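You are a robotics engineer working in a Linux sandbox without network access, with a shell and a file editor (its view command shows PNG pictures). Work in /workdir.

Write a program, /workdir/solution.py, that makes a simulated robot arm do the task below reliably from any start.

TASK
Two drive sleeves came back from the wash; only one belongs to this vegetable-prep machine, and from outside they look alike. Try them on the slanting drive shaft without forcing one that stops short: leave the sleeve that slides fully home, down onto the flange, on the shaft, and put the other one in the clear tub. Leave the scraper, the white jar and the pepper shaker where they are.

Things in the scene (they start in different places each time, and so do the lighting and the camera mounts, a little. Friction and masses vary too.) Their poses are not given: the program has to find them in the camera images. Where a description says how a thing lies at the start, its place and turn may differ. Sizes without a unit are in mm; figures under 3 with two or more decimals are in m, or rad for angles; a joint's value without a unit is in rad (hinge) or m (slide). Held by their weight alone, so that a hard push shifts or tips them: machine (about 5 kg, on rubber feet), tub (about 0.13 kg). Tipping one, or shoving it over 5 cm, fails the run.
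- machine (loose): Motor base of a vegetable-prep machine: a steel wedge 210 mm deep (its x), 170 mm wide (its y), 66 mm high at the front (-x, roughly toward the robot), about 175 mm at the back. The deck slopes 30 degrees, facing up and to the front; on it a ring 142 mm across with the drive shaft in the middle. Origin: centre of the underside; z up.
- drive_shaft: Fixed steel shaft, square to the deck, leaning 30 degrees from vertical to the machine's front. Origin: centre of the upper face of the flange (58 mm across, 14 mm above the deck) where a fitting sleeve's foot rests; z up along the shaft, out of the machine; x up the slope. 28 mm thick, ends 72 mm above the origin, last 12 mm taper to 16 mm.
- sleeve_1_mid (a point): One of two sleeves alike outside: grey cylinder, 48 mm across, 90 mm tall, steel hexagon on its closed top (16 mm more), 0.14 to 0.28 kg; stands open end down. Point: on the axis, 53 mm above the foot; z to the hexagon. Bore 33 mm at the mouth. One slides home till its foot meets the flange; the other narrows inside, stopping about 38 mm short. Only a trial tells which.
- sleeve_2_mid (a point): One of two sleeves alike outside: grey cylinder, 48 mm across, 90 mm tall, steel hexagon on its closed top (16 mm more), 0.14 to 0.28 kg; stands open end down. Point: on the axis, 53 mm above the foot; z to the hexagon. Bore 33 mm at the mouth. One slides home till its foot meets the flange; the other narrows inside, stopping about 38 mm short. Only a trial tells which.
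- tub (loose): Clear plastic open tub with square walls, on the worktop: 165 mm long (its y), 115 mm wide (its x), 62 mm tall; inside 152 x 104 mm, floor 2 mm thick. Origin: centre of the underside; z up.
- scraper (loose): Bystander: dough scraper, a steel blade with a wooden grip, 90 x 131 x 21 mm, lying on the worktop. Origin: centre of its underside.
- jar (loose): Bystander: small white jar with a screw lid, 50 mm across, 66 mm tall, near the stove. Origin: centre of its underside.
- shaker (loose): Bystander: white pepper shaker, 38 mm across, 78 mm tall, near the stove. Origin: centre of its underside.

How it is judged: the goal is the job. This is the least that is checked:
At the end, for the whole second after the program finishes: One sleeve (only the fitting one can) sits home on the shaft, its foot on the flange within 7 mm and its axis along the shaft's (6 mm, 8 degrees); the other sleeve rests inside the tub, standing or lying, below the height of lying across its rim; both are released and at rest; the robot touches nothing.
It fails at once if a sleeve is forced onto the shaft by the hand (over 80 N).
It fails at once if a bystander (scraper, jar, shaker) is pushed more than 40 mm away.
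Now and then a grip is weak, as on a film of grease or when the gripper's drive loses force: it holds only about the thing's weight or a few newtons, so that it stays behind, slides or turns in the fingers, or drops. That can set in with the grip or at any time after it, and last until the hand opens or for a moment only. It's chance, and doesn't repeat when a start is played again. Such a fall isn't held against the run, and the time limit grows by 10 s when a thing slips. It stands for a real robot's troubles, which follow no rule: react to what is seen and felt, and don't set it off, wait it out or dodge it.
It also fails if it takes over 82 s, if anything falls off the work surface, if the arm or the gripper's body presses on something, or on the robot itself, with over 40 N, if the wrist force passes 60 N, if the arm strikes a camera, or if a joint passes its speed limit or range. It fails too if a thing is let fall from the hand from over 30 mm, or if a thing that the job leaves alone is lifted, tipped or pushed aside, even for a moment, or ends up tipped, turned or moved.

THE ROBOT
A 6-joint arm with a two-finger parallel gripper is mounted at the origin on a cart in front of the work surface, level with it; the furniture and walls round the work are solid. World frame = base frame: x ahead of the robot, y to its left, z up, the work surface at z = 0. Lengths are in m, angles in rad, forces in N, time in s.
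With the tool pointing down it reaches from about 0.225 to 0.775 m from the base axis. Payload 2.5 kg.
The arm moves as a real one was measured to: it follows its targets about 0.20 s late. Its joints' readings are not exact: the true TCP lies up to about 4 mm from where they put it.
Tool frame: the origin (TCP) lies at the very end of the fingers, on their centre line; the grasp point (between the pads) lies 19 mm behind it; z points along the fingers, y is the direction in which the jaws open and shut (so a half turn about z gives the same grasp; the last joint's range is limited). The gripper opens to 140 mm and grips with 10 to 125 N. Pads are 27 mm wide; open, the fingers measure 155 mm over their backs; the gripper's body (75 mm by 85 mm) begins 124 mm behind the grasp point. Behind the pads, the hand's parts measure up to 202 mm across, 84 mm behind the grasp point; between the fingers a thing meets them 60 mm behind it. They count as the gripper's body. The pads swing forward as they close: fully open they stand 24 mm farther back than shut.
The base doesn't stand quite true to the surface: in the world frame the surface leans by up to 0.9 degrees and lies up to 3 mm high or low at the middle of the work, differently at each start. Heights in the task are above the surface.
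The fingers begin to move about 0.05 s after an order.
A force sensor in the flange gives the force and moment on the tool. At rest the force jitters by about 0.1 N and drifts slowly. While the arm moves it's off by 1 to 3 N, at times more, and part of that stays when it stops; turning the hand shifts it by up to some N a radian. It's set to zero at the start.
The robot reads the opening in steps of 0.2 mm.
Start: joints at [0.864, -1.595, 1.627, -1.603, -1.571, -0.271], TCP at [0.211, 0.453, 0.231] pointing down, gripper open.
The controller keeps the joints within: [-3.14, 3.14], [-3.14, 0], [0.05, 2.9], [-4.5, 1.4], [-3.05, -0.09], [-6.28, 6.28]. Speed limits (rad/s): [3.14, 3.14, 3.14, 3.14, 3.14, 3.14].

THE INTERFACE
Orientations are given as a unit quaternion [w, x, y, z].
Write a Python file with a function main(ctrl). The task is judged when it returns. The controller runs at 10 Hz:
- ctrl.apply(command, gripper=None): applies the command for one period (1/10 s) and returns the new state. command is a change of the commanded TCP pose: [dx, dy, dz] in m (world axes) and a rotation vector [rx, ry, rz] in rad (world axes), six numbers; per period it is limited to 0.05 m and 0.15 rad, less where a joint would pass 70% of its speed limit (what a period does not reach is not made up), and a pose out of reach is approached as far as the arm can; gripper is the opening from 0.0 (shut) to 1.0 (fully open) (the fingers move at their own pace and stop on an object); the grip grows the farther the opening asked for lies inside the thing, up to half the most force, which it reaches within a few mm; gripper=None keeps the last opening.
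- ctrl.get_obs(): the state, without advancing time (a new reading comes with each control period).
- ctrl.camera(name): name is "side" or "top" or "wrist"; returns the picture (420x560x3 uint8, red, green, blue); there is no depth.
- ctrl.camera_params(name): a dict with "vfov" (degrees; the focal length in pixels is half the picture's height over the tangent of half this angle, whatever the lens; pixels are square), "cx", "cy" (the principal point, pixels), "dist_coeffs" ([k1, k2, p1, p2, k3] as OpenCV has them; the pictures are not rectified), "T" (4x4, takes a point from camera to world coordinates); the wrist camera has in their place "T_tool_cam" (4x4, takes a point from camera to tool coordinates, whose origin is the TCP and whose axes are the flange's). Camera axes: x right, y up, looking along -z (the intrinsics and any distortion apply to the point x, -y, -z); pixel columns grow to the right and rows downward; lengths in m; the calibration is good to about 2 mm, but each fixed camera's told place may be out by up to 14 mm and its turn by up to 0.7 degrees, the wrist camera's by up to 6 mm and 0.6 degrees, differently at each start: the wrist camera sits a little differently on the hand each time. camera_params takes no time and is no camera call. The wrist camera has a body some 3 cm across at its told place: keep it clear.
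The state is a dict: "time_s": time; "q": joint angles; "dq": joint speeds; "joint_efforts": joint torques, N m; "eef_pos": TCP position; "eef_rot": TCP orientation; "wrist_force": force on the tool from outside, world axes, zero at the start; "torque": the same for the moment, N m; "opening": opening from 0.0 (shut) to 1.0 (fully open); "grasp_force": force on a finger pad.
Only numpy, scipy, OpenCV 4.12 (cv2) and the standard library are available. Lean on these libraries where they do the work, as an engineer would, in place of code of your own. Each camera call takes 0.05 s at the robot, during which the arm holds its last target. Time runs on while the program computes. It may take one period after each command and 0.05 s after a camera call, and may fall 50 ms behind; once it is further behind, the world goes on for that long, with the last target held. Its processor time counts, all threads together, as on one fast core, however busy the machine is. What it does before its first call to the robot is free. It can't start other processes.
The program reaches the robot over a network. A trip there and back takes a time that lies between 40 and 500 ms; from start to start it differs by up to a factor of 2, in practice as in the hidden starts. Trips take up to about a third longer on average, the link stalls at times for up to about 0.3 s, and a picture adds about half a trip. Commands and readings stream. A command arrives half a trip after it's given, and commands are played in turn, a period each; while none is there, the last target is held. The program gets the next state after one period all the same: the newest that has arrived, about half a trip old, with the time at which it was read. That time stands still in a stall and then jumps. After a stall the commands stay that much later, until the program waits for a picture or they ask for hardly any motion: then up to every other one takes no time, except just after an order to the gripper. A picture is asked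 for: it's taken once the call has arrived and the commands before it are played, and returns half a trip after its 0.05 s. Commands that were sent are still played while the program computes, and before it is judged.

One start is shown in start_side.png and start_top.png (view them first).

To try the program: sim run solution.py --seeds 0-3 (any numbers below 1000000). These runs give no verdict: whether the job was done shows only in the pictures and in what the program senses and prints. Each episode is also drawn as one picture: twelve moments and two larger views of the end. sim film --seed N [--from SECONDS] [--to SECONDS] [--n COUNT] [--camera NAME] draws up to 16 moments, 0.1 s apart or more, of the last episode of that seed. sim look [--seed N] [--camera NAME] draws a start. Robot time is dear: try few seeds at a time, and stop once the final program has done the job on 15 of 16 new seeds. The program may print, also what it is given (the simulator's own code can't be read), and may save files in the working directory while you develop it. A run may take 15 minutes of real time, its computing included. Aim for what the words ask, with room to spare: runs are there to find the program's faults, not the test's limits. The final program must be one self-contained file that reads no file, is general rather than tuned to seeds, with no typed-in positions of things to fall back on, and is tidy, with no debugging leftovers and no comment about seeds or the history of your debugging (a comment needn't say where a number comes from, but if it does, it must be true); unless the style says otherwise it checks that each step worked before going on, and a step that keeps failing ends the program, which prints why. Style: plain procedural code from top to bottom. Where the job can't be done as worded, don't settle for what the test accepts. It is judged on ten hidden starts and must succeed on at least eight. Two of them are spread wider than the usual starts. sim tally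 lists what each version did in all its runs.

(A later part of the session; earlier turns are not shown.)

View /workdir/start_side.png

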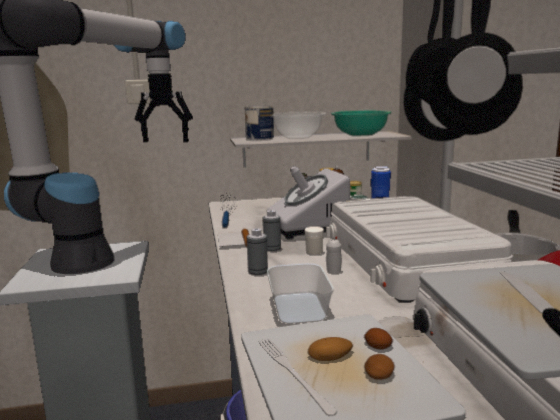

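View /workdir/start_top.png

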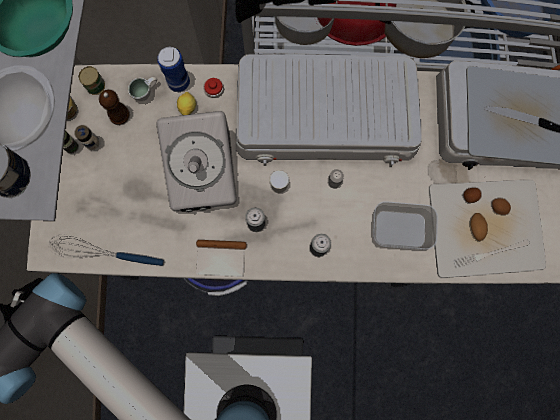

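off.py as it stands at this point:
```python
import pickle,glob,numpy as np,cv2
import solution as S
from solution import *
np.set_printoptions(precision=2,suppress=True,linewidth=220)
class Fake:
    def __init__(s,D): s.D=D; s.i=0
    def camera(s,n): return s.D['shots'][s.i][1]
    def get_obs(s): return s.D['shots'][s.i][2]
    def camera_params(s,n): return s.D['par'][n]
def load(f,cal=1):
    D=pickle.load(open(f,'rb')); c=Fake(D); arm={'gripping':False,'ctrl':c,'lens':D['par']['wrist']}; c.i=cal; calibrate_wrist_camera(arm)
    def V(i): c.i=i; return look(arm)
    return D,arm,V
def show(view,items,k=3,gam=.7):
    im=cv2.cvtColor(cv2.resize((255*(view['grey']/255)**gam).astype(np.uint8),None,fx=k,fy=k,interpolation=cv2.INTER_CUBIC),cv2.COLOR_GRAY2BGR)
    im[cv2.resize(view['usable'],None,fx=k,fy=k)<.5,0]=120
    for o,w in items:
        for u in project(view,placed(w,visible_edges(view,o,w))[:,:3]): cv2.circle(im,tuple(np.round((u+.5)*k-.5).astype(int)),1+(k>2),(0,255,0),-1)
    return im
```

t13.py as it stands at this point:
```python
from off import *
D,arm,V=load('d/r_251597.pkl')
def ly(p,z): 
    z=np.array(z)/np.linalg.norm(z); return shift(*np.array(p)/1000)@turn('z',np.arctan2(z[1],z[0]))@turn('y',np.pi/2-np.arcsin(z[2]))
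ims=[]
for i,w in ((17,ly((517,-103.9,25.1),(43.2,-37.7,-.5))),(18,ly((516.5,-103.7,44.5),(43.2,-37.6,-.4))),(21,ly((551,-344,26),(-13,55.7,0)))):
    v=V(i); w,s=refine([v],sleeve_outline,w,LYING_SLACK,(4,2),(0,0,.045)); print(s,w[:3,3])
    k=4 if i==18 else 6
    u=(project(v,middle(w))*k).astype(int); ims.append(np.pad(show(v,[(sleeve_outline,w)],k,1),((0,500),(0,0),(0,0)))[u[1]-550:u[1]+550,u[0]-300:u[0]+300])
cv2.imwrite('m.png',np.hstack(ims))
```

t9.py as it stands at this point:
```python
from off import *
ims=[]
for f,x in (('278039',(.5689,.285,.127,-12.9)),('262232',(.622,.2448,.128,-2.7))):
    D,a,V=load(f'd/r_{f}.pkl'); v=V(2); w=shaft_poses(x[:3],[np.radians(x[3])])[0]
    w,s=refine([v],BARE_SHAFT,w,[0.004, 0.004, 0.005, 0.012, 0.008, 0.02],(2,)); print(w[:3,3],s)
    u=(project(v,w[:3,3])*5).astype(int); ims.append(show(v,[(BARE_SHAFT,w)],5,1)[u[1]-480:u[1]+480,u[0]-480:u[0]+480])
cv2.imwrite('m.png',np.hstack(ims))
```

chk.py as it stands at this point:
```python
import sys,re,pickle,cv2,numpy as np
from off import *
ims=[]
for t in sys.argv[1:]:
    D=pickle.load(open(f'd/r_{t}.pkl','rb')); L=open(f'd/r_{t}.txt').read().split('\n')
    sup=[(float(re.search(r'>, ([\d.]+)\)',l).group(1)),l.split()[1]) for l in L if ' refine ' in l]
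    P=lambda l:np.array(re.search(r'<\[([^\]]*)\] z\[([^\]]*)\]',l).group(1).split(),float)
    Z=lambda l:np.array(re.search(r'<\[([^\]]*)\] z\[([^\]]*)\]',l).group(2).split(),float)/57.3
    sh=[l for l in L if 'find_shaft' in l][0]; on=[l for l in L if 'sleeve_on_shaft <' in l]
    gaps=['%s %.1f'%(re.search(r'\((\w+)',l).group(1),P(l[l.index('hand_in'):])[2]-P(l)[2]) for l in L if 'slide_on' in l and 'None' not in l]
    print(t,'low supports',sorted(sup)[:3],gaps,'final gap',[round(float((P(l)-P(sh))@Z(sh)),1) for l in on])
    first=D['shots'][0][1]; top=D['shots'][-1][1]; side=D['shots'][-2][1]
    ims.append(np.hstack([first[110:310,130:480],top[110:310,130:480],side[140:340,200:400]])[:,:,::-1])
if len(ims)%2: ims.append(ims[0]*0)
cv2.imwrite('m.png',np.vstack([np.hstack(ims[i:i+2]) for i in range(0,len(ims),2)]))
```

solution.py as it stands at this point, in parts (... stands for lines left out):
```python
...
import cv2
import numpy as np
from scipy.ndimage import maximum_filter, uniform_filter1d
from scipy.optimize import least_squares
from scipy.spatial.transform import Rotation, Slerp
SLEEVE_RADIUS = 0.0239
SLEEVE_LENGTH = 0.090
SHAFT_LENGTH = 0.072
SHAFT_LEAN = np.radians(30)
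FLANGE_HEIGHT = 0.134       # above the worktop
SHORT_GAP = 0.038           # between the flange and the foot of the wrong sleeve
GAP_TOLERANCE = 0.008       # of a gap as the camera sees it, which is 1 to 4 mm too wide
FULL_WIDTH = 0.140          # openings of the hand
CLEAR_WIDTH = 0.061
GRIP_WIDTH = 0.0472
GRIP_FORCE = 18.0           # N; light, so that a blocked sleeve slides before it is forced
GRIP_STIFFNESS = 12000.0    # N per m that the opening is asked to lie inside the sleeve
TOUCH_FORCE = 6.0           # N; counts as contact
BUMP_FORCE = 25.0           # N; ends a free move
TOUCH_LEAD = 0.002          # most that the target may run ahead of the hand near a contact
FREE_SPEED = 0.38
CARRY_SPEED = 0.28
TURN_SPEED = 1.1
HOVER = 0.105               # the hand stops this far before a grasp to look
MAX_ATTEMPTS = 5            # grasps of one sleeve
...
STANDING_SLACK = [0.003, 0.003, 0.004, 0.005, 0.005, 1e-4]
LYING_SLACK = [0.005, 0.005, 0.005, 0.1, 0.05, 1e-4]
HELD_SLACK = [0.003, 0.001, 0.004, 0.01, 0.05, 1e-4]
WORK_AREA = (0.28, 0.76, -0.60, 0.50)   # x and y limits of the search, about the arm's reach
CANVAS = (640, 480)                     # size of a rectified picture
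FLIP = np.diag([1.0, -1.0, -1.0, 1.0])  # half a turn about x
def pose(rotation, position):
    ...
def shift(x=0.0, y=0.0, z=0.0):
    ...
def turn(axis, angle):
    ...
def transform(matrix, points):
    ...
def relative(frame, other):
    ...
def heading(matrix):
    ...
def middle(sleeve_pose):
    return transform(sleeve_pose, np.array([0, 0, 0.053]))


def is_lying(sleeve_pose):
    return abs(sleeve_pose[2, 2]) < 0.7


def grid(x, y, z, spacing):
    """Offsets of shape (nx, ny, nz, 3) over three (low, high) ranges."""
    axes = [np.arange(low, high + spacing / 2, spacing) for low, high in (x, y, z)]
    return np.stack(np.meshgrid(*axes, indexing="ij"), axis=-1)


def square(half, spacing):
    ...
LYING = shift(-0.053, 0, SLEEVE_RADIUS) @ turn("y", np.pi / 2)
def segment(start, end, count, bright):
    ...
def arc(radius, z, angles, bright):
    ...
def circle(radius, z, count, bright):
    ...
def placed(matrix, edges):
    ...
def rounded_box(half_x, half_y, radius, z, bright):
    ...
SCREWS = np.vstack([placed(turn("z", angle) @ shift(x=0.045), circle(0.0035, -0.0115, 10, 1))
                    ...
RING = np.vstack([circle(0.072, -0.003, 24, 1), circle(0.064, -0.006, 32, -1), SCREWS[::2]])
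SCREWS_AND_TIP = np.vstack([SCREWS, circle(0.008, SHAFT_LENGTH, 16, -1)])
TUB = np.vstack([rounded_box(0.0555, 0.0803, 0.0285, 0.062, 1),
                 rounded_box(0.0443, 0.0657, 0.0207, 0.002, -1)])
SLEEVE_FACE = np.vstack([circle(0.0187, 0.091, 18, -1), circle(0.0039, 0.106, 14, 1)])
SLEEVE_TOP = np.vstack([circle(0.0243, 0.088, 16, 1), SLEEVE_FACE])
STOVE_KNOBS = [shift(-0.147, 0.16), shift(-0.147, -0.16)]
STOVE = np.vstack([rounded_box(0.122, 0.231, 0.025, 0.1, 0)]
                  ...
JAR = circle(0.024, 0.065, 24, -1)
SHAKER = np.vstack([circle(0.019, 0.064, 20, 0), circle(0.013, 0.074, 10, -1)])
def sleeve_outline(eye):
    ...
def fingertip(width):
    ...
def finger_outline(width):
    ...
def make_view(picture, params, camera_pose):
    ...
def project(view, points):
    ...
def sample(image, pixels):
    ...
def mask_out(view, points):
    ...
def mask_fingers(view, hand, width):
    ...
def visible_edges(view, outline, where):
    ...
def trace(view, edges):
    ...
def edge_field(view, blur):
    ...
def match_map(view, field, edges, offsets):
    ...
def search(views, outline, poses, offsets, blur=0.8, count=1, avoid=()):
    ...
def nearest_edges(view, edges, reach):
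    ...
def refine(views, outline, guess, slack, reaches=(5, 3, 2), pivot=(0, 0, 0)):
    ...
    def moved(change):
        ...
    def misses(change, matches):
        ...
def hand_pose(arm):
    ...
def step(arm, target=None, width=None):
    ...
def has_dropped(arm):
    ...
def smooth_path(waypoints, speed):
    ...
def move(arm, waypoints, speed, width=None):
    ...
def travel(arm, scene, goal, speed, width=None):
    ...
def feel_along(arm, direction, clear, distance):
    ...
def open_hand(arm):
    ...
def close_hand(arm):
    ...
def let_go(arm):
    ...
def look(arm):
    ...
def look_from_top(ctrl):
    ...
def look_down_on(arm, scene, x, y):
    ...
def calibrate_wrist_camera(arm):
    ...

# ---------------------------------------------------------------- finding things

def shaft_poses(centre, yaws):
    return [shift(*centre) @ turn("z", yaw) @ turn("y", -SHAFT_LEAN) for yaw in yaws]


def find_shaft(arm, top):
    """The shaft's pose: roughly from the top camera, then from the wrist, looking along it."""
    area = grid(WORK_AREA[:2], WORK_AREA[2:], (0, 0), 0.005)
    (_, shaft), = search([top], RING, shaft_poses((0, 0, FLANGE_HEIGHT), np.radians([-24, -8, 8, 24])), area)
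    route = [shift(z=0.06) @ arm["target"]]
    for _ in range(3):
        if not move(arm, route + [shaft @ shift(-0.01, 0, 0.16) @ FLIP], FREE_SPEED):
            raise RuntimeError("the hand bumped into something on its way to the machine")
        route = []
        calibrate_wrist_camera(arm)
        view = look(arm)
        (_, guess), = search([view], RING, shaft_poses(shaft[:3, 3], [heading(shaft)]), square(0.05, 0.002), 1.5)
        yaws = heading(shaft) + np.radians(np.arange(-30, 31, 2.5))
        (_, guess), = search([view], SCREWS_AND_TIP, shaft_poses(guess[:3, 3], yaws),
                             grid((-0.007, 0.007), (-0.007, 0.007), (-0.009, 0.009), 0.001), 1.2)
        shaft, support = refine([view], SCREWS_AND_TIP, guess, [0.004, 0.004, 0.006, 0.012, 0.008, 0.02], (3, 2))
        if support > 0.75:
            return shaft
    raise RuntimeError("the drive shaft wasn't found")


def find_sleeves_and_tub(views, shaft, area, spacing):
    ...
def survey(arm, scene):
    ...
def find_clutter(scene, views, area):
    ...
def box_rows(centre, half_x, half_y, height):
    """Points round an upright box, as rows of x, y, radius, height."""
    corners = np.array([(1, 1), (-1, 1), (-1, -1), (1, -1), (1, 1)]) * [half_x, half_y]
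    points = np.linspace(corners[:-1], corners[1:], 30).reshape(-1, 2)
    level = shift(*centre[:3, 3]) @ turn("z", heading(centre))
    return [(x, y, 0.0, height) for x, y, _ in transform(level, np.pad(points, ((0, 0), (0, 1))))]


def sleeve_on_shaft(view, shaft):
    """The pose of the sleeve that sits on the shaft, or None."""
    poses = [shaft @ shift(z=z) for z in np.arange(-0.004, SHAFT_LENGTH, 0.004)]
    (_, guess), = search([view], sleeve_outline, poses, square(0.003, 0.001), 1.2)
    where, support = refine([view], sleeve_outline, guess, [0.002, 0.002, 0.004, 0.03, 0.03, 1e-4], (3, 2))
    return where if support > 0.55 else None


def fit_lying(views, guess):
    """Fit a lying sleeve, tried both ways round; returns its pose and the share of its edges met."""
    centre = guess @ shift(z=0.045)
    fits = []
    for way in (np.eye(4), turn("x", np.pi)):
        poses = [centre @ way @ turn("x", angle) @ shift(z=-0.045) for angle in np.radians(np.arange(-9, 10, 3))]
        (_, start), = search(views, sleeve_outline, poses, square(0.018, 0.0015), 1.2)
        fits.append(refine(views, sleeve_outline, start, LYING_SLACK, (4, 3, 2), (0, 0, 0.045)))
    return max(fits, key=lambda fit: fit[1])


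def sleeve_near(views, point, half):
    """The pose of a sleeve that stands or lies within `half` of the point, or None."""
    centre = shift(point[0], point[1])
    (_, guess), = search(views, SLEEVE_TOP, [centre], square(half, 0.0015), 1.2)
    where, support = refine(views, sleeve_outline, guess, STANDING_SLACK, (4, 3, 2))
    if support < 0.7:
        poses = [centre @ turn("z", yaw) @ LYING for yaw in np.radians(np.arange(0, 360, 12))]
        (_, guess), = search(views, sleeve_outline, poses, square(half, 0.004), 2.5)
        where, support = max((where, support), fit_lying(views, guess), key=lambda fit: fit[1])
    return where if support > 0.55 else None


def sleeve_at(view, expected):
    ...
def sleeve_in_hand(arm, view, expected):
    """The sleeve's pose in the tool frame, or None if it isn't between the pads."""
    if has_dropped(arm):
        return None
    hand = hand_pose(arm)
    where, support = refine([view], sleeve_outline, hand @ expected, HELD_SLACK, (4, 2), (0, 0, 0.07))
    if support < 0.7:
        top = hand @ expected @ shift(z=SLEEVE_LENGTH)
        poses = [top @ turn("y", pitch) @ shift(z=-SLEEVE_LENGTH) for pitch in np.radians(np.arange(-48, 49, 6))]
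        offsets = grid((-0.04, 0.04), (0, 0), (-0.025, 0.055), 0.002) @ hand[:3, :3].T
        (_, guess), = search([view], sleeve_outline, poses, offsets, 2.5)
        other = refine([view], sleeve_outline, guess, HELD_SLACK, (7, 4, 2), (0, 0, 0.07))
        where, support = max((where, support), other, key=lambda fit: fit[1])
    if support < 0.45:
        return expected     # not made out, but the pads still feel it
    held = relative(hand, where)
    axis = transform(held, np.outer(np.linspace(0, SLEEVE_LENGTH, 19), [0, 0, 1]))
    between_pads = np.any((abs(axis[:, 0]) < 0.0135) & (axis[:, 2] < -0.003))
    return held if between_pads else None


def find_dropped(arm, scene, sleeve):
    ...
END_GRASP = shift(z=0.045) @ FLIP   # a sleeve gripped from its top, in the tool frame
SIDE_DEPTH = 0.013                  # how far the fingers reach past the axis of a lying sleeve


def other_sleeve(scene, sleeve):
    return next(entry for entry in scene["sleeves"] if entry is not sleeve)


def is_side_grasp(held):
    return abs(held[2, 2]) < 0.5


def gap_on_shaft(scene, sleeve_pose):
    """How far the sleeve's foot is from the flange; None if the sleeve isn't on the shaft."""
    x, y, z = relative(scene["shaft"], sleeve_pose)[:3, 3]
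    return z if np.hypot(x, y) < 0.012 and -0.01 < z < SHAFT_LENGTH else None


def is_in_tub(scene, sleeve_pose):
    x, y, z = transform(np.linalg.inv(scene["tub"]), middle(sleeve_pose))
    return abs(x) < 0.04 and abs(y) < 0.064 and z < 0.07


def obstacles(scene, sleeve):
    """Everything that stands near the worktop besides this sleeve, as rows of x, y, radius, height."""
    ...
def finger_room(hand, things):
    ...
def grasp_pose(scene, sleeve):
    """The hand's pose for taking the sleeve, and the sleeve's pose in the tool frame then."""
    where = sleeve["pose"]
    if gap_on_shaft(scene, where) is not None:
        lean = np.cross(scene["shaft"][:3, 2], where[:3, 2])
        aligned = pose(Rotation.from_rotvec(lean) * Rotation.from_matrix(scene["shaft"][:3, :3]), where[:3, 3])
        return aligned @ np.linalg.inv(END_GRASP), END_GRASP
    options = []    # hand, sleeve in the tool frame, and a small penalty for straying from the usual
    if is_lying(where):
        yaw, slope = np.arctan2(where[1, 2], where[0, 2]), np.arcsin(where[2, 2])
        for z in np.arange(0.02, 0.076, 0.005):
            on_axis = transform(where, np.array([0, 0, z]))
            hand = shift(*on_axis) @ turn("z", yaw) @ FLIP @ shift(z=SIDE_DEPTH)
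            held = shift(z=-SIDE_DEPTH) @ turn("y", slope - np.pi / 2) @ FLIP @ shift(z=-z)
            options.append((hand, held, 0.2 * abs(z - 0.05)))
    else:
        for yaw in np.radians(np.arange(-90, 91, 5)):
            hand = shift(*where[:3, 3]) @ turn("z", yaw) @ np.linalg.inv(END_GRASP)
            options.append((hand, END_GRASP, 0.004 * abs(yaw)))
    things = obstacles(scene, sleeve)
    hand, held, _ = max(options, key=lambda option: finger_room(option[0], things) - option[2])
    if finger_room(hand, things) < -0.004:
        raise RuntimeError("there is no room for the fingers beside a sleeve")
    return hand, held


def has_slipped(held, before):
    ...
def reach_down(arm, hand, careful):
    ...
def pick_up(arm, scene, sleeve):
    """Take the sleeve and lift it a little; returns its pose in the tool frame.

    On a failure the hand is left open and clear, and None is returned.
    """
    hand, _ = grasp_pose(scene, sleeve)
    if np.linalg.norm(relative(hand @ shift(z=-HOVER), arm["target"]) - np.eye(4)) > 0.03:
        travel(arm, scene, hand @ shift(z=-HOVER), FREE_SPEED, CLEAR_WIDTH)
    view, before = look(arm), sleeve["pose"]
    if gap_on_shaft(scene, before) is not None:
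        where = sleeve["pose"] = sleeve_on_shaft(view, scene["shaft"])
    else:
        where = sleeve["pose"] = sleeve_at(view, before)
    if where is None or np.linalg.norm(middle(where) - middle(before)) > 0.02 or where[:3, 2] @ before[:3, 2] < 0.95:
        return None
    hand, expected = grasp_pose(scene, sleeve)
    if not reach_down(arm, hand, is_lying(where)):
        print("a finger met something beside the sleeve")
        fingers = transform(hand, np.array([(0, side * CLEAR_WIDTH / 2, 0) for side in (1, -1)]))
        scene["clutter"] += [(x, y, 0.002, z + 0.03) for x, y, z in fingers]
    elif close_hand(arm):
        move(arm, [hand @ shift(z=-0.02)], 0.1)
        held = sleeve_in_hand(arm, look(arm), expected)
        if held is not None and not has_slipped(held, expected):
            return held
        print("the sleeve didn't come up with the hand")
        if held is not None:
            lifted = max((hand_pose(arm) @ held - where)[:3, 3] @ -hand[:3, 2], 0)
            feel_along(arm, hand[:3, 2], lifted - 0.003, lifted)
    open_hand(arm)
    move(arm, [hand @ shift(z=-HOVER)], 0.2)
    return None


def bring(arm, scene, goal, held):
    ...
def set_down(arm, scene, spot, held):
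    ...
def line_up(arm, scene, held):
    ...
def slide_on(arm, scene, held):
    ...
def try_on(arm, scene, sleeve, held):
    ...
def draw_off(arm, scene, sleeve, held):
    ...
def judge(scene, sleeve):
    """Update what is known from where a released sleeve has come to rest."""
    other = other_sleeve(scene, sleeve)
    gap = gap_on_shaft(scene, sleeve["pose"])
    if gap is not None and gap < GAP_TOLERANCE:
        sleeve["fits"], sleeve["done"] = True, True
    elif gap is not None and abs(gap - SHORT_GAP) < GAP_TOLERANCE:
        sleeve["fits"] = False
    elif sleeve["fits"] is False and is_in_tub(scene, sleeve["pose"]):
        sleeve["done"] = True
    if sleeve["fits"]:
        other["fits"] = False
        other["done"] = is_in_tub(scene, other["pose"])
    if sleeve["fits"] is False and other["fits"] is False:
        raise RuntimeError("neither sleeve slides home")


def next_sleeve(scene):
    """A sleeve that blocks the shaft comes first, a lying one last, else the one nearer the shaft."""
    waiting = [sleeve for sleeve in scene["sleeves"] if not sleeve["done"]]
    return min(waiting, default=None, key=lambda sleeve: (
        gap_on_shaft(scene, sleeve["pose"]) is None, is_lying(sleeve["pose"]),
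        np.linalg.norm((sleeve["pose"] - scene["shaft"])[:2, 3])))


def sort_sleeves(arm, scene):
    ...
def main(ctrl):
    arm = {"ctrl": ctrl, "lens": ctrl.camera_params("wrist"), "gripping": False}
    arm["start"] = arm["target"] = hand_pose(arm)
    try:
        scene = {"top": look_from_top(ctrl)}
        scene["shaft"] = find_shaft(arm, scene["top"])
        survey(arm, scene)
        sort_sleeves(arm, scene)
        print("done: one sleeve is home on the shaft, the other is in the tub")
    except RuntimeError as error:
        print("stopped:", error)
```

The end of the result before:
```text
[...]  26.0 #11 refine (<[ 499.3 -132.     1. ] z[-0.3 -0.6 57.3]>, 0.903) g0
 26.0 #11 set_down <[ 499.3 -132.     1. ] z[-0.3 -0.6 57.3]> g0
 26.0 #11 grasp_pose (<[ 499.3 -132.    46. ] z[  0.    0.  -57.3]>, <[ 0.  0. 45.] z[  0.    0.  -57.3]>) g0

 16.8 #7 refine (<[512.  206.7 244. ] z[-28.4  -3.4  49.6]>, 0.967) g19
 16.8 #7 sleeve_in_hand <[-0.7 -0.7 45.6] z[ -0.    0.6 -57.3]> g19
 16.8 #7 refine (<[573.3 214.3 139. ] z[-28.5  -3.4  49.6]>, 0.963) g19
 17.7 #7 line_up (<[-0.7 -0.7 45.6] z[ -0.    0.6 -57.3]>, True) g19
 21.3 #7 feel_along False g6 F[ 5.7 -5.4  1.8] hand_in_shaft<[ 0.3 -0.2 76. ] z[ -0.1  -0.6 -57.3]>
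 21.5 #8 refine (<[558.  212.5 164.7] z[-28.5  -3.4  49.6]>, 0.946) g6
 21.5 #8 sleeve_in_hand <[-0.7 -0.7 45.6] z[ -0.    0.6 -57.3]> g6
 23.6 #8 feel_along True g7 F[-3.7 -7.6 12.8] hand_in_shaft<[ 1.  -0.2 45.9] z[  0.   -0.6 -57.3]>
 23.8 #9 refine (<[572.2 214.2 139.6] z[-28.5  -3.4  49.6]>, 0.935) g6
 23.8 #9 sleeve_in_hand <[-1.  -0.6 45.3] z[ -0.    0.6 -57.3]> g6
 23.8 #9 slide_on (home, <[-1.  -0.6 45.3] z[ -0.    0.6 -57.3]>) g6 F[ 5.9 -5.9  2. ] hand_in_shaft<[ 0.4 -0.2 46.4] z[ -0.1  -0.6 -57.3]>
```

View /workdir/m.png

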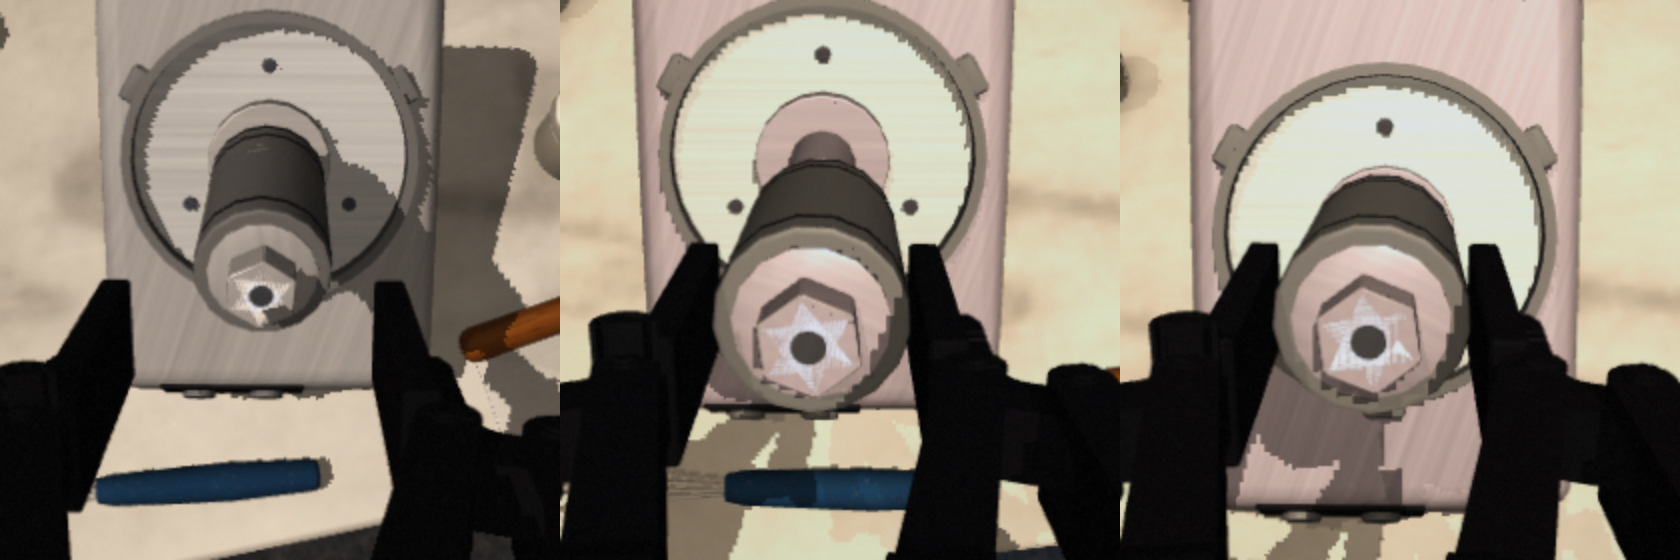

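```bash
cd /workdir; python3 - <<'E'
s=open('solution.py').read()
def rep(a,b):
    global s
    assert s.count(a)==1,(s.count(a),a); s=s.replace(a,b)
def cut(a,b,new):
    global s
    i=s.index(a); j=s.index(b,i); s=s[:i]+new+s[j:]
cut('def sleeve_on_shaft','def fit_lying','''def fit_end_on(view, guess, reach):
    """Fit a sleeve seen from its top whose distance and lean are known only roughly.

    The hexagon's dot is put within `reach` of the guess first; the rest is tried round it.
    """
    dot = guess @ shift(z=0.106)
    sight = dot[:3, 3] - view["eye"]
    sight /= np.linalg.norm(sight)
    poses = [shift(*depth * sight) @ dot @ turn("y", lean) @ shift(z=-0.106)
             for depth in np.arange(-0.018, 0.019, 0.003) for lean in np.radians(np.arange(-7.5, 8, 2.5))]
    (_, start), = search([view], sleeve_outline, poses, square(reach, 0.0008) @ guess[:3, :3].T, 1.0)
    return refine([view], sleeve_outline, start, [0.002, 0.002, 0.004, 0.02, 0.04, 1e-4], (3, 2, 2), (0, 0, 0.09))


def sleeve_on_shaft(view, shaft):
    """The pose of the sleeve that sits on the shaft, or None. One that stops short sags downhill."""
    poses = [shaft @ shift(z=gap) @ turn("y", -sag) for gap in np.arange(0, SHAFT_LENGTH, 0.006)
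             for sag in np.radians([0, 3, 6, 9])]
    (_, guess), = search([view], sleeve_outline, poses, square(0.004, 0.001) @ shaft[:3, :3].T, 1.5)
    where, support = fit_end_on(view, guess, 0.0024)
    return where if support > 0.6 and gap_on_shaft(shaft, where) is not None else None


''')
rep('''        other = refine([view], sleeve_outline, guess, HELD_SLACK, (7, 4, 2), (0, 0, 0.07))
        where, support = max((where, support), other, key=lambda fit: fit[1])
''','''        if is_side_grasp(relative(hand, guess)):
            again = refine([view], sleeve_outline, guess, HELD_SLACK, (7, 4, 2), (0, 0, 0.07))
        else:
            again = fit_end_on(view, guess, 0.0024)
        where, support = max((where, support), again, key=lambda fit: fit[1])
''')
rep("    if support < 0.7:\n        top =","    if support < 0.8:\n        top =")
cut('def is_side_grasp','def is_in_tub','')
rep('''def grid(x, y''','''def is_side_grasp(held):
    """`held` is a sleeve's pose in the tool frame."""
    return abs(held[2, 2]) < 0.5


def gap_on_shaft(shaft, sleeve_pose):
    """How far the sleeve's foot is from the flange; None if the sleeve isn't on the shaft."""
    x, y, z = relative(shaft, sleeve_pose)[:3, 3]
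    return z if np.hypot(x, y) < 0.012 and -0.01 < z < SHAFT_LENGTH else None


def grid(x, y''')
s=s.replace("gap_on_shaft(scene, ",'gap_on_shaft(scene["shaft"], ')
open('solution.py','w').write(s)
E
cat > t16.py <<'E'
from off import *
import time,re
_r=S.refine
def rr(*a,**k):
    r=_r(*a,**k); L.append(round(float(r[1]),2)); return r
S.refine=rr; L=[]
D,arm,V=load('d/r_251597.pkl'); sh=shaft_poses((.5234,.2241,.1352),[-.182])[0]
for i in (11,13,14,16,17,23):
    L.clear(); t=time.process_time(); w=sleeve_on_shaft(V(i),sh); print(i,w is not None and (relative(sh,w)[:3,3]*1000,relative(sh,w)[:3,2]*57.3),L,round(time.process_time()-t,2))
L.clear(); print('bare',sleeve_on_shaft(V(2),sh),L)
D,arm,V=load('d/r_243216.pkl')
for i in (7,8,9,10):
    L.clear(); t=time.process_time(); w=sleeve_in_hand(arm,V(i),END_GRASP); print(i,w[:3,3]*1000,w[:3,2]*57.3,L,round(time.process_time()-t,2))
for f,i in (('248645',15),('248645',6),('278648',6)):
    D,arm,V=load(f'd/r_{f}.pkl'); L.clear(); w=sleeve_in_hand(arm,V(i),END_GRASP); print(f,w[:3,3]*1000,w[:3,2]*57.3,L)
for f in '248877 259733 270499 231309 229272 278648 231802 246995 272542 279262'.split():
    T=open(f'd/r_{f}.txt').read().split('\n'); D,arm,V=load(f'd/r_{f}.pkl')
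    l=[l for l in T if 'find_shaft' in l][0]; m=re.search(r'<\[([^\]]*)\] z\[([^\]]*)\]',l); p,z=[np.array(g.split(),float) for g in m.groups()]
    sh=shaft_poses(p/1000,[np.arctan2(-z[1],-z[0])])[0]; i=int([l for l in T if 'sleeve_on_shaft <' in l][0].split()[1][1:])
    L.clear(); w=sleeve_on_shaft(V(i),sh); a=list(L); L.clear(); print(f,relative(sh,w)[:3,3]*1000,a,'bare',sleeve_on_shaft(V(2),sh),L)
E
python3 t16.py
```

```text
11 (array([ 2.18,  0.01, 41.99]), array([-8.74,  0.34, 56.63])) [0.95] 0.19
13 (array([ 2.82, -0.37, 41.79]), array([-8.87,  0.42, 56.61])) [0.92] 0.16
14 (array([ 2.25, -0.02, 42.82]), array([-8.72,  0.27, 56.63])) [0.94] 0.16
16 (array([ 2.63, -0.32, 41.81]), array([-8.85,  0.41, 56.61])) [0.92] 0.18
17 (array([ 2.34, -0.02, 42.58]), array([-8.8 ,  0.26, 56.62])) [0.96] 0.17
23 (array([ 2.29, -0.01, 42.8 ]), array([-8.78,  0.27, 56.62])) [0.94] 0.18
bare None [0.18]
7 [-3.9   0.35 71.62] [  1.24  -0.23 -57.29] [0.26, 0.92] 0.39
8 [-9.56  0.44 71.25] [  5.06  -0.28 -57.08] [0.3, 0.89] 0.35
9 [-10.33   0.37  71.03] [  5.57  -0.26 -57.03] [0.37, 0.91] 0.31
10 [-10.26   0.35  71.05] [  5.54  -0.24 -57.03] [0.31, 0.92] 0.3
Traceback (most recent call last):
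  File "/workdir/t16.py", line 15, in <module>
    D,arm,V=load(f'd/r_{f}.pkl'); L.clear(); w=sleeve_in_hand(arm,V(i),END_GRASP); print(f,w[:3,3]*1000,w[:3,2]*57.3,L)
                                                                                           ~^^^^^^
TypeError: 'NoneType' object is not subscriptable
```

```bash
cd /workdir; sed -i "s/(('248645',15),/(/" t16.py; sed -i 's/np.radians(\[0, 3, 6, 9\])/np.radians([0, 4.5, 9])/' solution.py; python3 t16.py | cut -c1-130; sed -i 's#48.6/140#49.6/140#; s/,.248645.:(.set_down.,42,999)//' inj.py; cat solution.py wrap.py inj.py > dev.py; sim run dev.py --seeds 0,1,2 | grep -v drawn; python3 chk.py 272542 279262 251597
```

View /workdir/m.png

```text
11 (array([ 2.18,  0.01, 41.99]), array([-8.74,  0.34, 56.63])) [0.95] 0.18
13 (array([ 2.82, -0.37, 41.79]), array([-8.87,  0.42, 56.61])) [0.92] 0.17
14 (array([ 2.25, -0.02, 42.82]), array([-8.72,  0.27, 56.63])) [0.94] 0.16
16 (array([ 2.63, -0.32, 41.81]), array([-8.85,  0.41, 56.61])) [0.92] 0.16
17 (array([ 2.34, -0.02, 42.58]), array([-8.8 ,  0.26, 56.62])) [0.96] 0.16
23 (array([ 2.29, -0.01, 42.8 ]), array([-8.78,  0.27, 56.62])) [0.94] 0.17
bare None [0.18]
7 [-3.9   0.35 71.62] [  1.24  -0.23 -57.29] [0.26, 0.92] 0.35
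8 [-9.56  0.44 71.25] [  5.06  -0.28 -57.08] [0.3, 0.89] 0.35
9 [-10.33   0.37  71.03] [  5.57  -0.26 -57.03] [0.37, 0.91] 0.27
10 [-10.26   0.35  71.05] [  5.54  -0.24 -57.03] [0.31, 0.92] 0.26
248645 [-0.91 -0.43 64.64] [ -1.     0.31 -57.29] [0.34, 0.96]
278648 [ 1.6  -0.26 64.04] [  0.14   0.15 -57.3 ] [0.35, 0.97]
248877 [-1.95 -0.01  2.55] [0.96] bare None [0.27]
259733 [-1.61  0.48  3.94] [0.91] bare None [0.3]
270499 [-1.82  0.84  2.26] [0.92] bare None [0.31]
231309 [-2.07  0.    2.46] [0.94] bare None [0.22]
229272 [-1.78  0.19  2.64] [0.96] bare None [0.32]
278648 [-1.88  0.12  3.15] [0.9] bare None [0.38]
231802 [-1.77  0.36  2.47] [0.91] bare None [0.25]
246995 [-1.72  0.37  3.92] [0.93] bare None [0.3]
272542 [-1.83  0.86  2.23] [0.95] bare None [0.27]
279262 [-1.73  0.47  1.96] [0.91] bare None [0.34]
seed 0: ran (35.22 s, 3.65 s of it while the program computed)
  peaks (forces smoothed over 0.04 s; joint_speed as a share of its limit): {'wrist_N': 17.7, 'joint_speed': 0.36}
  printed:
    tag 272542
    INJECT slide_on 18.4917 [517.1 207.5 237.1]
    trial: slipped
    done: one sleeve is home on the shaft, the other is in the tub
seed 1: ran (35.19 s, 4.18 s of it while the program computed)
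  peaks (forces smoothed over 0.04 s; joint_speed as a share of its limit): {'wrist_N': 5.52, 'joint_speed': 0.35}
  printed:
    tag 279262
    INJECT slide_on 18.3167 [546.9 148.3 229.5]
    trial: slipped
    lost the sleeve; looking for it
    lost the sleeve; looking for it
    stopped: the sleeve that fell can't be found
seed 2: ran (61.62 s, 3.59 s of it while the program computed)
  peaks (forces smoothed over 0.04 s; joint_speed as a share of its limit): {'wrist_N': 21.8, 'joint_speed': 0.42}
  printed:
    tag 251597
    the sleeve didn't come up with the hand
    trial: short
    INJECT draw_off 28.3083 [479.9 232.1 212.5]
    the sleeve didn't come off the shaft with the hand
    trial: home
    done: one sleeve is home on the shaft, the other is in the tub
3 run
272542 low supports [(0.903, '#10'), (0.903, '#14'), (0.907, '#4')] [] final gap [2.5]
279262 low supports [(0.0, '#18'), (0.005, '#18'), (0.093, '#18')] [] final gap [12.2]
251597 low supports [(0.352, '#6'), (0.903, '#19'), (0.903, '#4')] ['short 39.6', 'home 1.7'] final gap [42.3, 42.9, 1.9]
```

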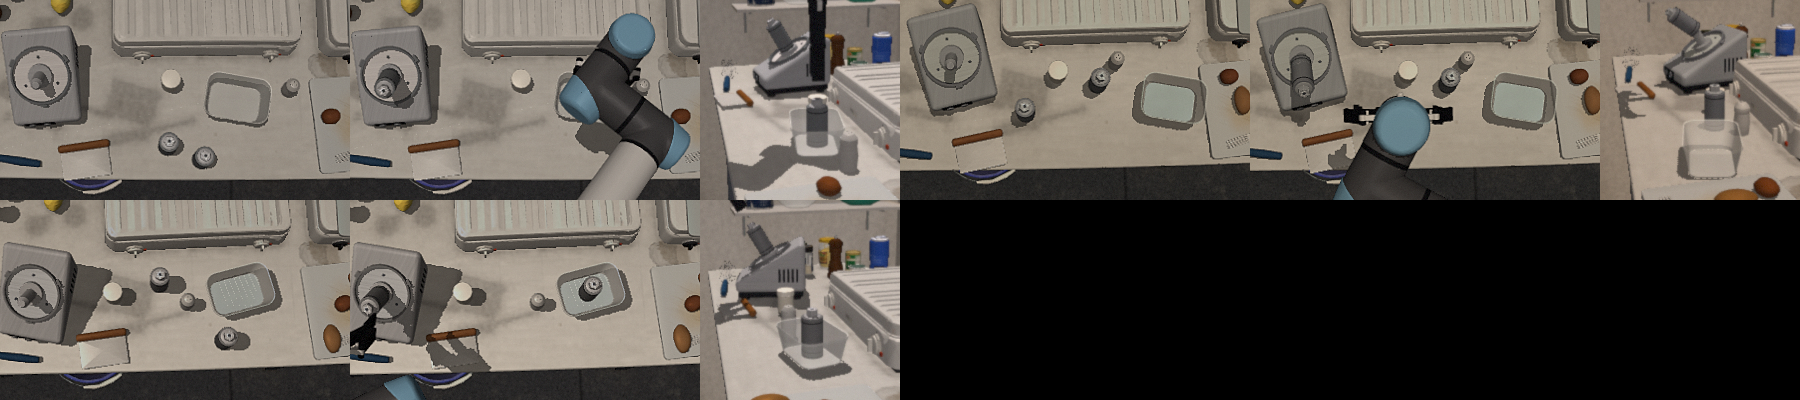

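```bash
cd /workdir; grep -E "#(8|9|10|11|12|13|14) " d/r_279262.txt | cut -c1-150; python3 - <<'E'
from off import *
D=pickle.load(open('d/r_279262.pkl','rb'))
z=lambda a:cv2.resize(a[100:380,140:420,::-1],None,fx=2,fy=2)
cv2.imwrite('m.png',np.hstack([z(D['shots'][9][1]),z(D['shots'][11][1]),cv2.resize(D['shots'][-2][1][130:242,240:352,::-1],None,fx=5,fy=5)]))
E
```

View /workdir/m.png

```text
 18.6 #8 sleeve_in_hand None g0
 18.6 #8 slide_on (slipped, None) g0 F[-6.8 -1.2 -2. ] hand_in_shaft<[ -0.1  -0.  101.9] z[  0.7  -0.2 -57.3]>
 20.3 #9 search ((0.347, <[596.7 160.3 130.4] z[-27.2  -6.6  50. ]>)) g0
 20.3 #9 search ((0.329, <[592.7 159.3 131.5] z[-25.   -6.1  51.2]>)) g0
 20.3 #9 refine (<[594.2 160.4 139.2] z[-27.2  -7.5  49.9]>, 0.522) g0
 20.3 #9 sleeve_on_shaft None g0
 24.7 #11 search ((0.341, <[596.9 159.4 130.4] z[-27.2  -6.6  50. ]>)) g0
 24.8 #11 search ((0.336, <[588.2 157.8 135.8] z[-22.8  -5.6  52.3]>)) g0
 24.8 #11 refine (<[586.4 156.2 136.5] z[-22.   -4.6  52.7]>, 0.584) g0
 24.8 #11 sleeve_on_shaft None g0
 25.2 #12 search ((0.345, <[594.9 158.9 136.1] z[-27.2  -6.6  50. ]>)) g0
 25.3 #12 search ((0.337, <[586.8 157.5 138.6] z[-22.8  -5.6  52.3]>)) g0
 25.3 #12 refine (<[585.4 156.3 137.7] z[-21.7  -4.8  52.8]>, 0.628) g0
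 25.3 #12 sleeve_on_shaft <[585.4 156.3 137.7] z[-21.7  -4.8  52.8]> g0
 25.3 #12 find_dropped <[585.4 156.3 137.7] z[-21.7  -4.8  52.8]> g0
 25.3 #12 grasp_pose (<[568.3 152.5 179.2] z[ 21.8   4.8 -52.8]>, <[ 0.  0. 45.] z[  0.    0.  -57.3]>) g0
 26.1 #13 search ((0.283, <[596.6 159.3 137.1] z[-27.2  -6.6  50. ]>)) g0
 26.2 #13 search ((0.301, <[588.4 157.8 142.3] z[-22.8  -5.6  52.3]>)) g0
 26.2 #13 refine (<[583.6 157.6 152.7] z[-20.8  -6.1  53.1]>, 0.451) g0
 26.2 #13 sleeve_on_shaft None g0
 26.2 #13 pick_up None g0
```

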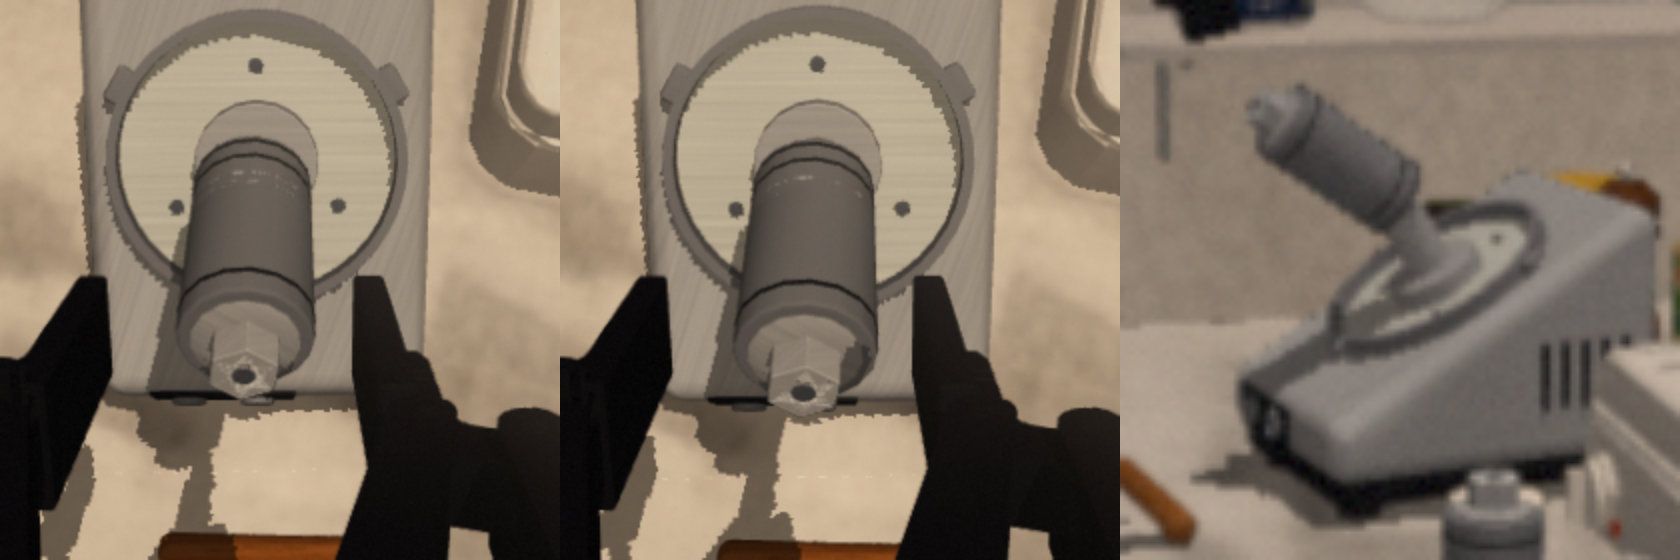

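```bash
cd /workdir; python3 - <<'E'
s=open('solution.py').read()
def rep(a,b):
    global s
    assert s.count(a)==1,(s.count(a),a); s=s.replace(a,b)
def cut(a,b,new):
    global s
    i=s.index(a); j=s.index(b,i); s=s[:i]+new+s[j:]
cut('def sleeve_on_shaft','def fit_lying','''def sleeve_on_shaft(view, shaft):
    """The pose of the sleeve that sits on the shaft, or None. The farther out it is, the more it may sag."""
    poses = [shaft @ shift(z=gap) @ turn("z", bearing) @ turn("y", -sag)
             for gap in np.arange(0, SHAFT_LENGTH - 0.008, 0.006)
             for sag in np.arange(0, min(0.05 + 12 * gap, 0.7), 0.05)
             for bearing in ((-0.2, 0, 0.2) if sag > 0.12 else (0,))]
    (_, guess), = search([view], sleeve_outline, poses, square(0.0045, 0.0015) @ shaft[:3, :3].T, 1.5)
    where, support = fit_end_on(view, guess)
    return where if support > 0.72 and gap_on_shaft(shaft, where) is not None else None


''')
rep("def fit_end_on(view, guess, reach):","def fit_end_on(view, guess):")
rep('''    """Fit a sleeve seen from its top whose distance and lean are known only roughly.

    The hexagon's dot is put within `reach` of the guess first; the rest is tried round it.
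    """''','''    """Fit a sleeve seen from its top, whose hexagon is about right but not its distance or lean."""''')
rep("square(reach, 0.0008)","square(0.0024, 0.0008)")
rep("fit_end_on(view, guess, 0.0024)","fit_end_on(view, guess)")
rep('''    """Update what is known from where a released sleeve has come to rest."""''','''    """Update what is known from where a released sleeve has come to rest.

    One that sticks part way on the shaft may merely be cocked, so that says nothing about its fit.
    """''')
rep('''    if gap is not None and gap < GAP_TOLERANCE:
        sleeve["fits"], sleeve["done"] = True, True
    elif gap is not None and abs(gap - SHORT_GAP) < GAP_TOLERANCE:
        sleeve["fits"] = False
''','''    if gap is not None and gap < GAP_TOLERANCE and sleeve["pose"][:3, 2] @ scene["shaft"][:3, 2] > np.cos(0.1):
        sleeve["fits"], sleeve["done"] = True, True
''')
rep('''        lean = np.cross(scene["shaft"][:3, 2], where[:3, 2])
        aligned = pose(Rotation.from_rotvec(lean) * Rotation.from_matrix(scene["shaft"][:3, :3]), where[:3, 3])
''','''        lean, _ = Rotation.align_vectors(where[:3, 2], scene["shaft"][:3, 2])
        aligned = pose(lean * Rotation.from_matrix(scene["shaft"][:3, :3]), where[:3, 3])
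''')
rep('''    if not reach_down(arm, hand, is_lying(where)):''','''    if not reach_down(arm, hand, is_side_grasp(expected)):''')
rep("is_lying(sleeve[\"pose\"]),\n","is_lying(sleeve[\"pose\"]),\n")
open('solution.py','w').write(s)
E
cat > t17.py <<'E'
from off import *
import time
_r=S.refine
def rr(*a,**k):
    r=_r(*a,**k); L.append(round(float(r[1]),2)); return r
S.refine=rr; L=[]
for f,sh,idx in (('279262',shaft_poses((.5999,.161,.1323),[.235])[0],(9,11,12,13,2)),('251597',shaft_poses((.5234,.2241,.1352),[-.182])[0],(13,14,2)),('272542',shaft_poses((.5733,.2143,.139),[.118])[0],(9,2))):
    D,arm,V=load(f'd/r_{f}.pkl')
    for i in idx:
        L.clear(); v=V(i); t=time.process_time(); w=sleeve_on_shaft(v,sh); print(f,i,w is not None and (relative(sh,w)[:3,3]*1000,relative(sh,w)[:3,2]*57.3),L,round(time.process_time()-t,2))
E
python3 t17.py; cat solution.py wrap.py inj.py > dev.py; sim run dev.py --seeds 1 | grep -v drawn;  grep -vE " (search|refine) " d/r_279262.txt | cut -c1-170 | sed -n 9,40p
```

```text
279262 9 (array([ 2.56,  0.  , 50.06]), array([-23.24,   0.33,  52.37])) [0.83] 0.34
279262 11 (array([ 2.9 , -0.46, 49.07]), array([-23.4,   0.5,  52.3])) [0.84] 0.32
279262 12 (array([ 2.58, -0.21, 48.42]), array([-23.47,   0.64,  52.27])) [0.88] 0.39
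279262 13 (array([ 2.55, -0.21, 49.23]), array([-23.03,   0.47,  52.47])) [0.8] 0.39
279262 2 False [0.32] 0.36
251597 13 (array([ 2.16,  0.03, 42.34]), array([-8.95,  0.16, 56.6 ])) [0.96] 0.34
251597 14 (array([ 2.39,  0.16, 42.87]), array([-9.04, -0.02, 56.58])) [0.95] 0.34
251597 2 False [0.21] 0.32
272542 9 (array([-2.12,  0.17,  2.74]), array([-0.11, -0.02, 57.3 ])) [0.94] 0.31
272542 2 False [0.25] 0.32
seed 1: ran (58.26 s, 4.14 s of it while the program computed)
  peaks (forces smoothed over 0.04 s; joint_speed as a share of its limit): {'wrist_N': 16.26, 'joint_speed': 0.41}
  printed:
    tag 279262
    INJECT slide_on 18.6 [546.4 148.2 230.4]
    trial: slipped
    trial: short
    trial: home
    done: one sleeve is home on the shaft, the other is in the tub
1 run
 17.9 #7 line_up (<[-0.4 -0.1 45.3] z[  0.6   0.2 -57.3]>, True) g19
 18.8 #7 feel_along False g0 F[-6.8 -1.4 -1.9] hand_in_shaft<[ -0.1  -0.  106.6] z[  0.6  -0.2 -57.3]>
 18.9 #8 sleeve_in_hand None g0
 18.9 #8 slide_on (slipped, None) g0 F[-7.  -1.7 -1.6] hand_in_shaft<[ -0.1  -0.  102.7] z[  0.6  -0.2 -57.3]>
 20.7 #9 sleeve_on_shaft <[571.4 154.7 172.5] z[-42.  -10.   37.7]> g0
 20.7 #9 grasp_pose (<[538.4 146.9 202.1] z[ 42.   10.  -37.7]>, <[ 0.  0. 45.] z[  0.    0.  -57.3]>) g0
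 21.9 #10 sleeve_on_shaft <[577.6 155.6 175.2] z[-45.5 -10.3  33.2]> g0
 21.9 #10 grasp_pose (<[541.8 147.5 201.3] z[ 45.5  10.3 -33.2]>, <[ 0.  0. 45.] z[  0.    0.  -57.3]>) g0
 23.9 #10 close_hand True g19
 24.7 #11 sleeve_in_hand <[-0.1  0.  45.7] z[  0.1   0.  -57.3]> g19
 24.7 #11 pick_up <[-0.1  0.  45.7] z[  0.1   0.  -57.3]> g19
 25.6 #12 sleeve_in_hand <[-0.2  0.1 45.7] z[  0.2   0.  -57.3]> g19
 25.6 #12 draw_off <[-0.2  0.1 45.7] z[  0.2   0.  -57.3]> g19
 27.1 #13 sleeve_in_hand <[-0.1  0.  46.3] z[ -0.1   0.1 -57.3]> g19
 28.0 #13 line_up (<[-0.1  0.  46.3] z[ -0.1   0.1 -57.3]>, True) g19
 30.4 #13 feel_along True g20 F[-15.4  -3.6   6.2] hand_in_shaft<[ 0.5 -0.1 84.5] z[ -0.   -0.1 -57.3]>
 30.6 #14 sleeve_in_hand <[-0.4  0.  46.5] z[  0.1   0.  -57.3]> g19
 31.8 #14 feel_along True g19 F[-11.6  -3.1   1.2] hand_in_shaft<[ 0.3 -0.1 84.8] z[ -0.   -0.1 -57.3]>
 31.9 #15 sleeve_in_hand <[-0.3  0.1 46.6] z[  0.    0.  -57.3]> g19
 31.9 #15 slide_on (short, <[-0.3  0.1 46.6] z[  0.    0.  -57.3]>) g19 F[-7.7 -2.6 -3. ] hand_in_shaft<[ 0.  -0.1 85.3] z[ -0.1  -0.1 -57.3]>
 32.9 #16 sleeve_in_hand <[-0.2  0.  46.6] z[ -0.1   0.  -57.3]> g19
 34.1 #17 sleeve_in_hand <[-0.1  0.  46.3] z[ -0.    0.  -57.3]> g19
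 34.1 #17 draw_off <[-0.1  0.  46.3] z[ -0.    0.  -57.3]> g19
 37.1 #18 sleeve_in_hand <[-0.3 -0.  46.6] z[ -0.    0.  -57.3]> g19
 38.6 #19 sleeve_in_hand <[-0.3 -0.  46.5] z[ -0.    0.  -57.3]> g19
 40.0 #19 feel_along True g20 F[-8.8  3.9 16.4] hand_in_shaft<[-222.9 -510.6   33.7] z[-27.9  -0.4 -50. ]>
 41.7 #20 set_down <[ 508.8 -383.6    5.2] z[ 0.6  0.  57.3]> g0
 41.7 #20 grasp_pose (<[ 556.8 -196.6   43. ] z[  0.    0.  -57.3]>, <[ 0.  0. 45.] z[  0.    0.  -57.3]>) g0
 43.3 #21 grasp_pose (<[ 555.8 -195.8   47.4] z[  0.    0.  -57.3]>, <[ 0.  0. 45.] z[  0.    0.  -57.3]>) g0
 45.2 #21 close_hand True g19
 46.0 #22 sleeve_in_hand <[-0.3 -0.1 45.7] z[  0.6   0.1 -57.3]> g19
 46.0 #22 pick_up <[-0.3 -0.1 45.7] z[  0.6   0.1 -57.3]> g19
```

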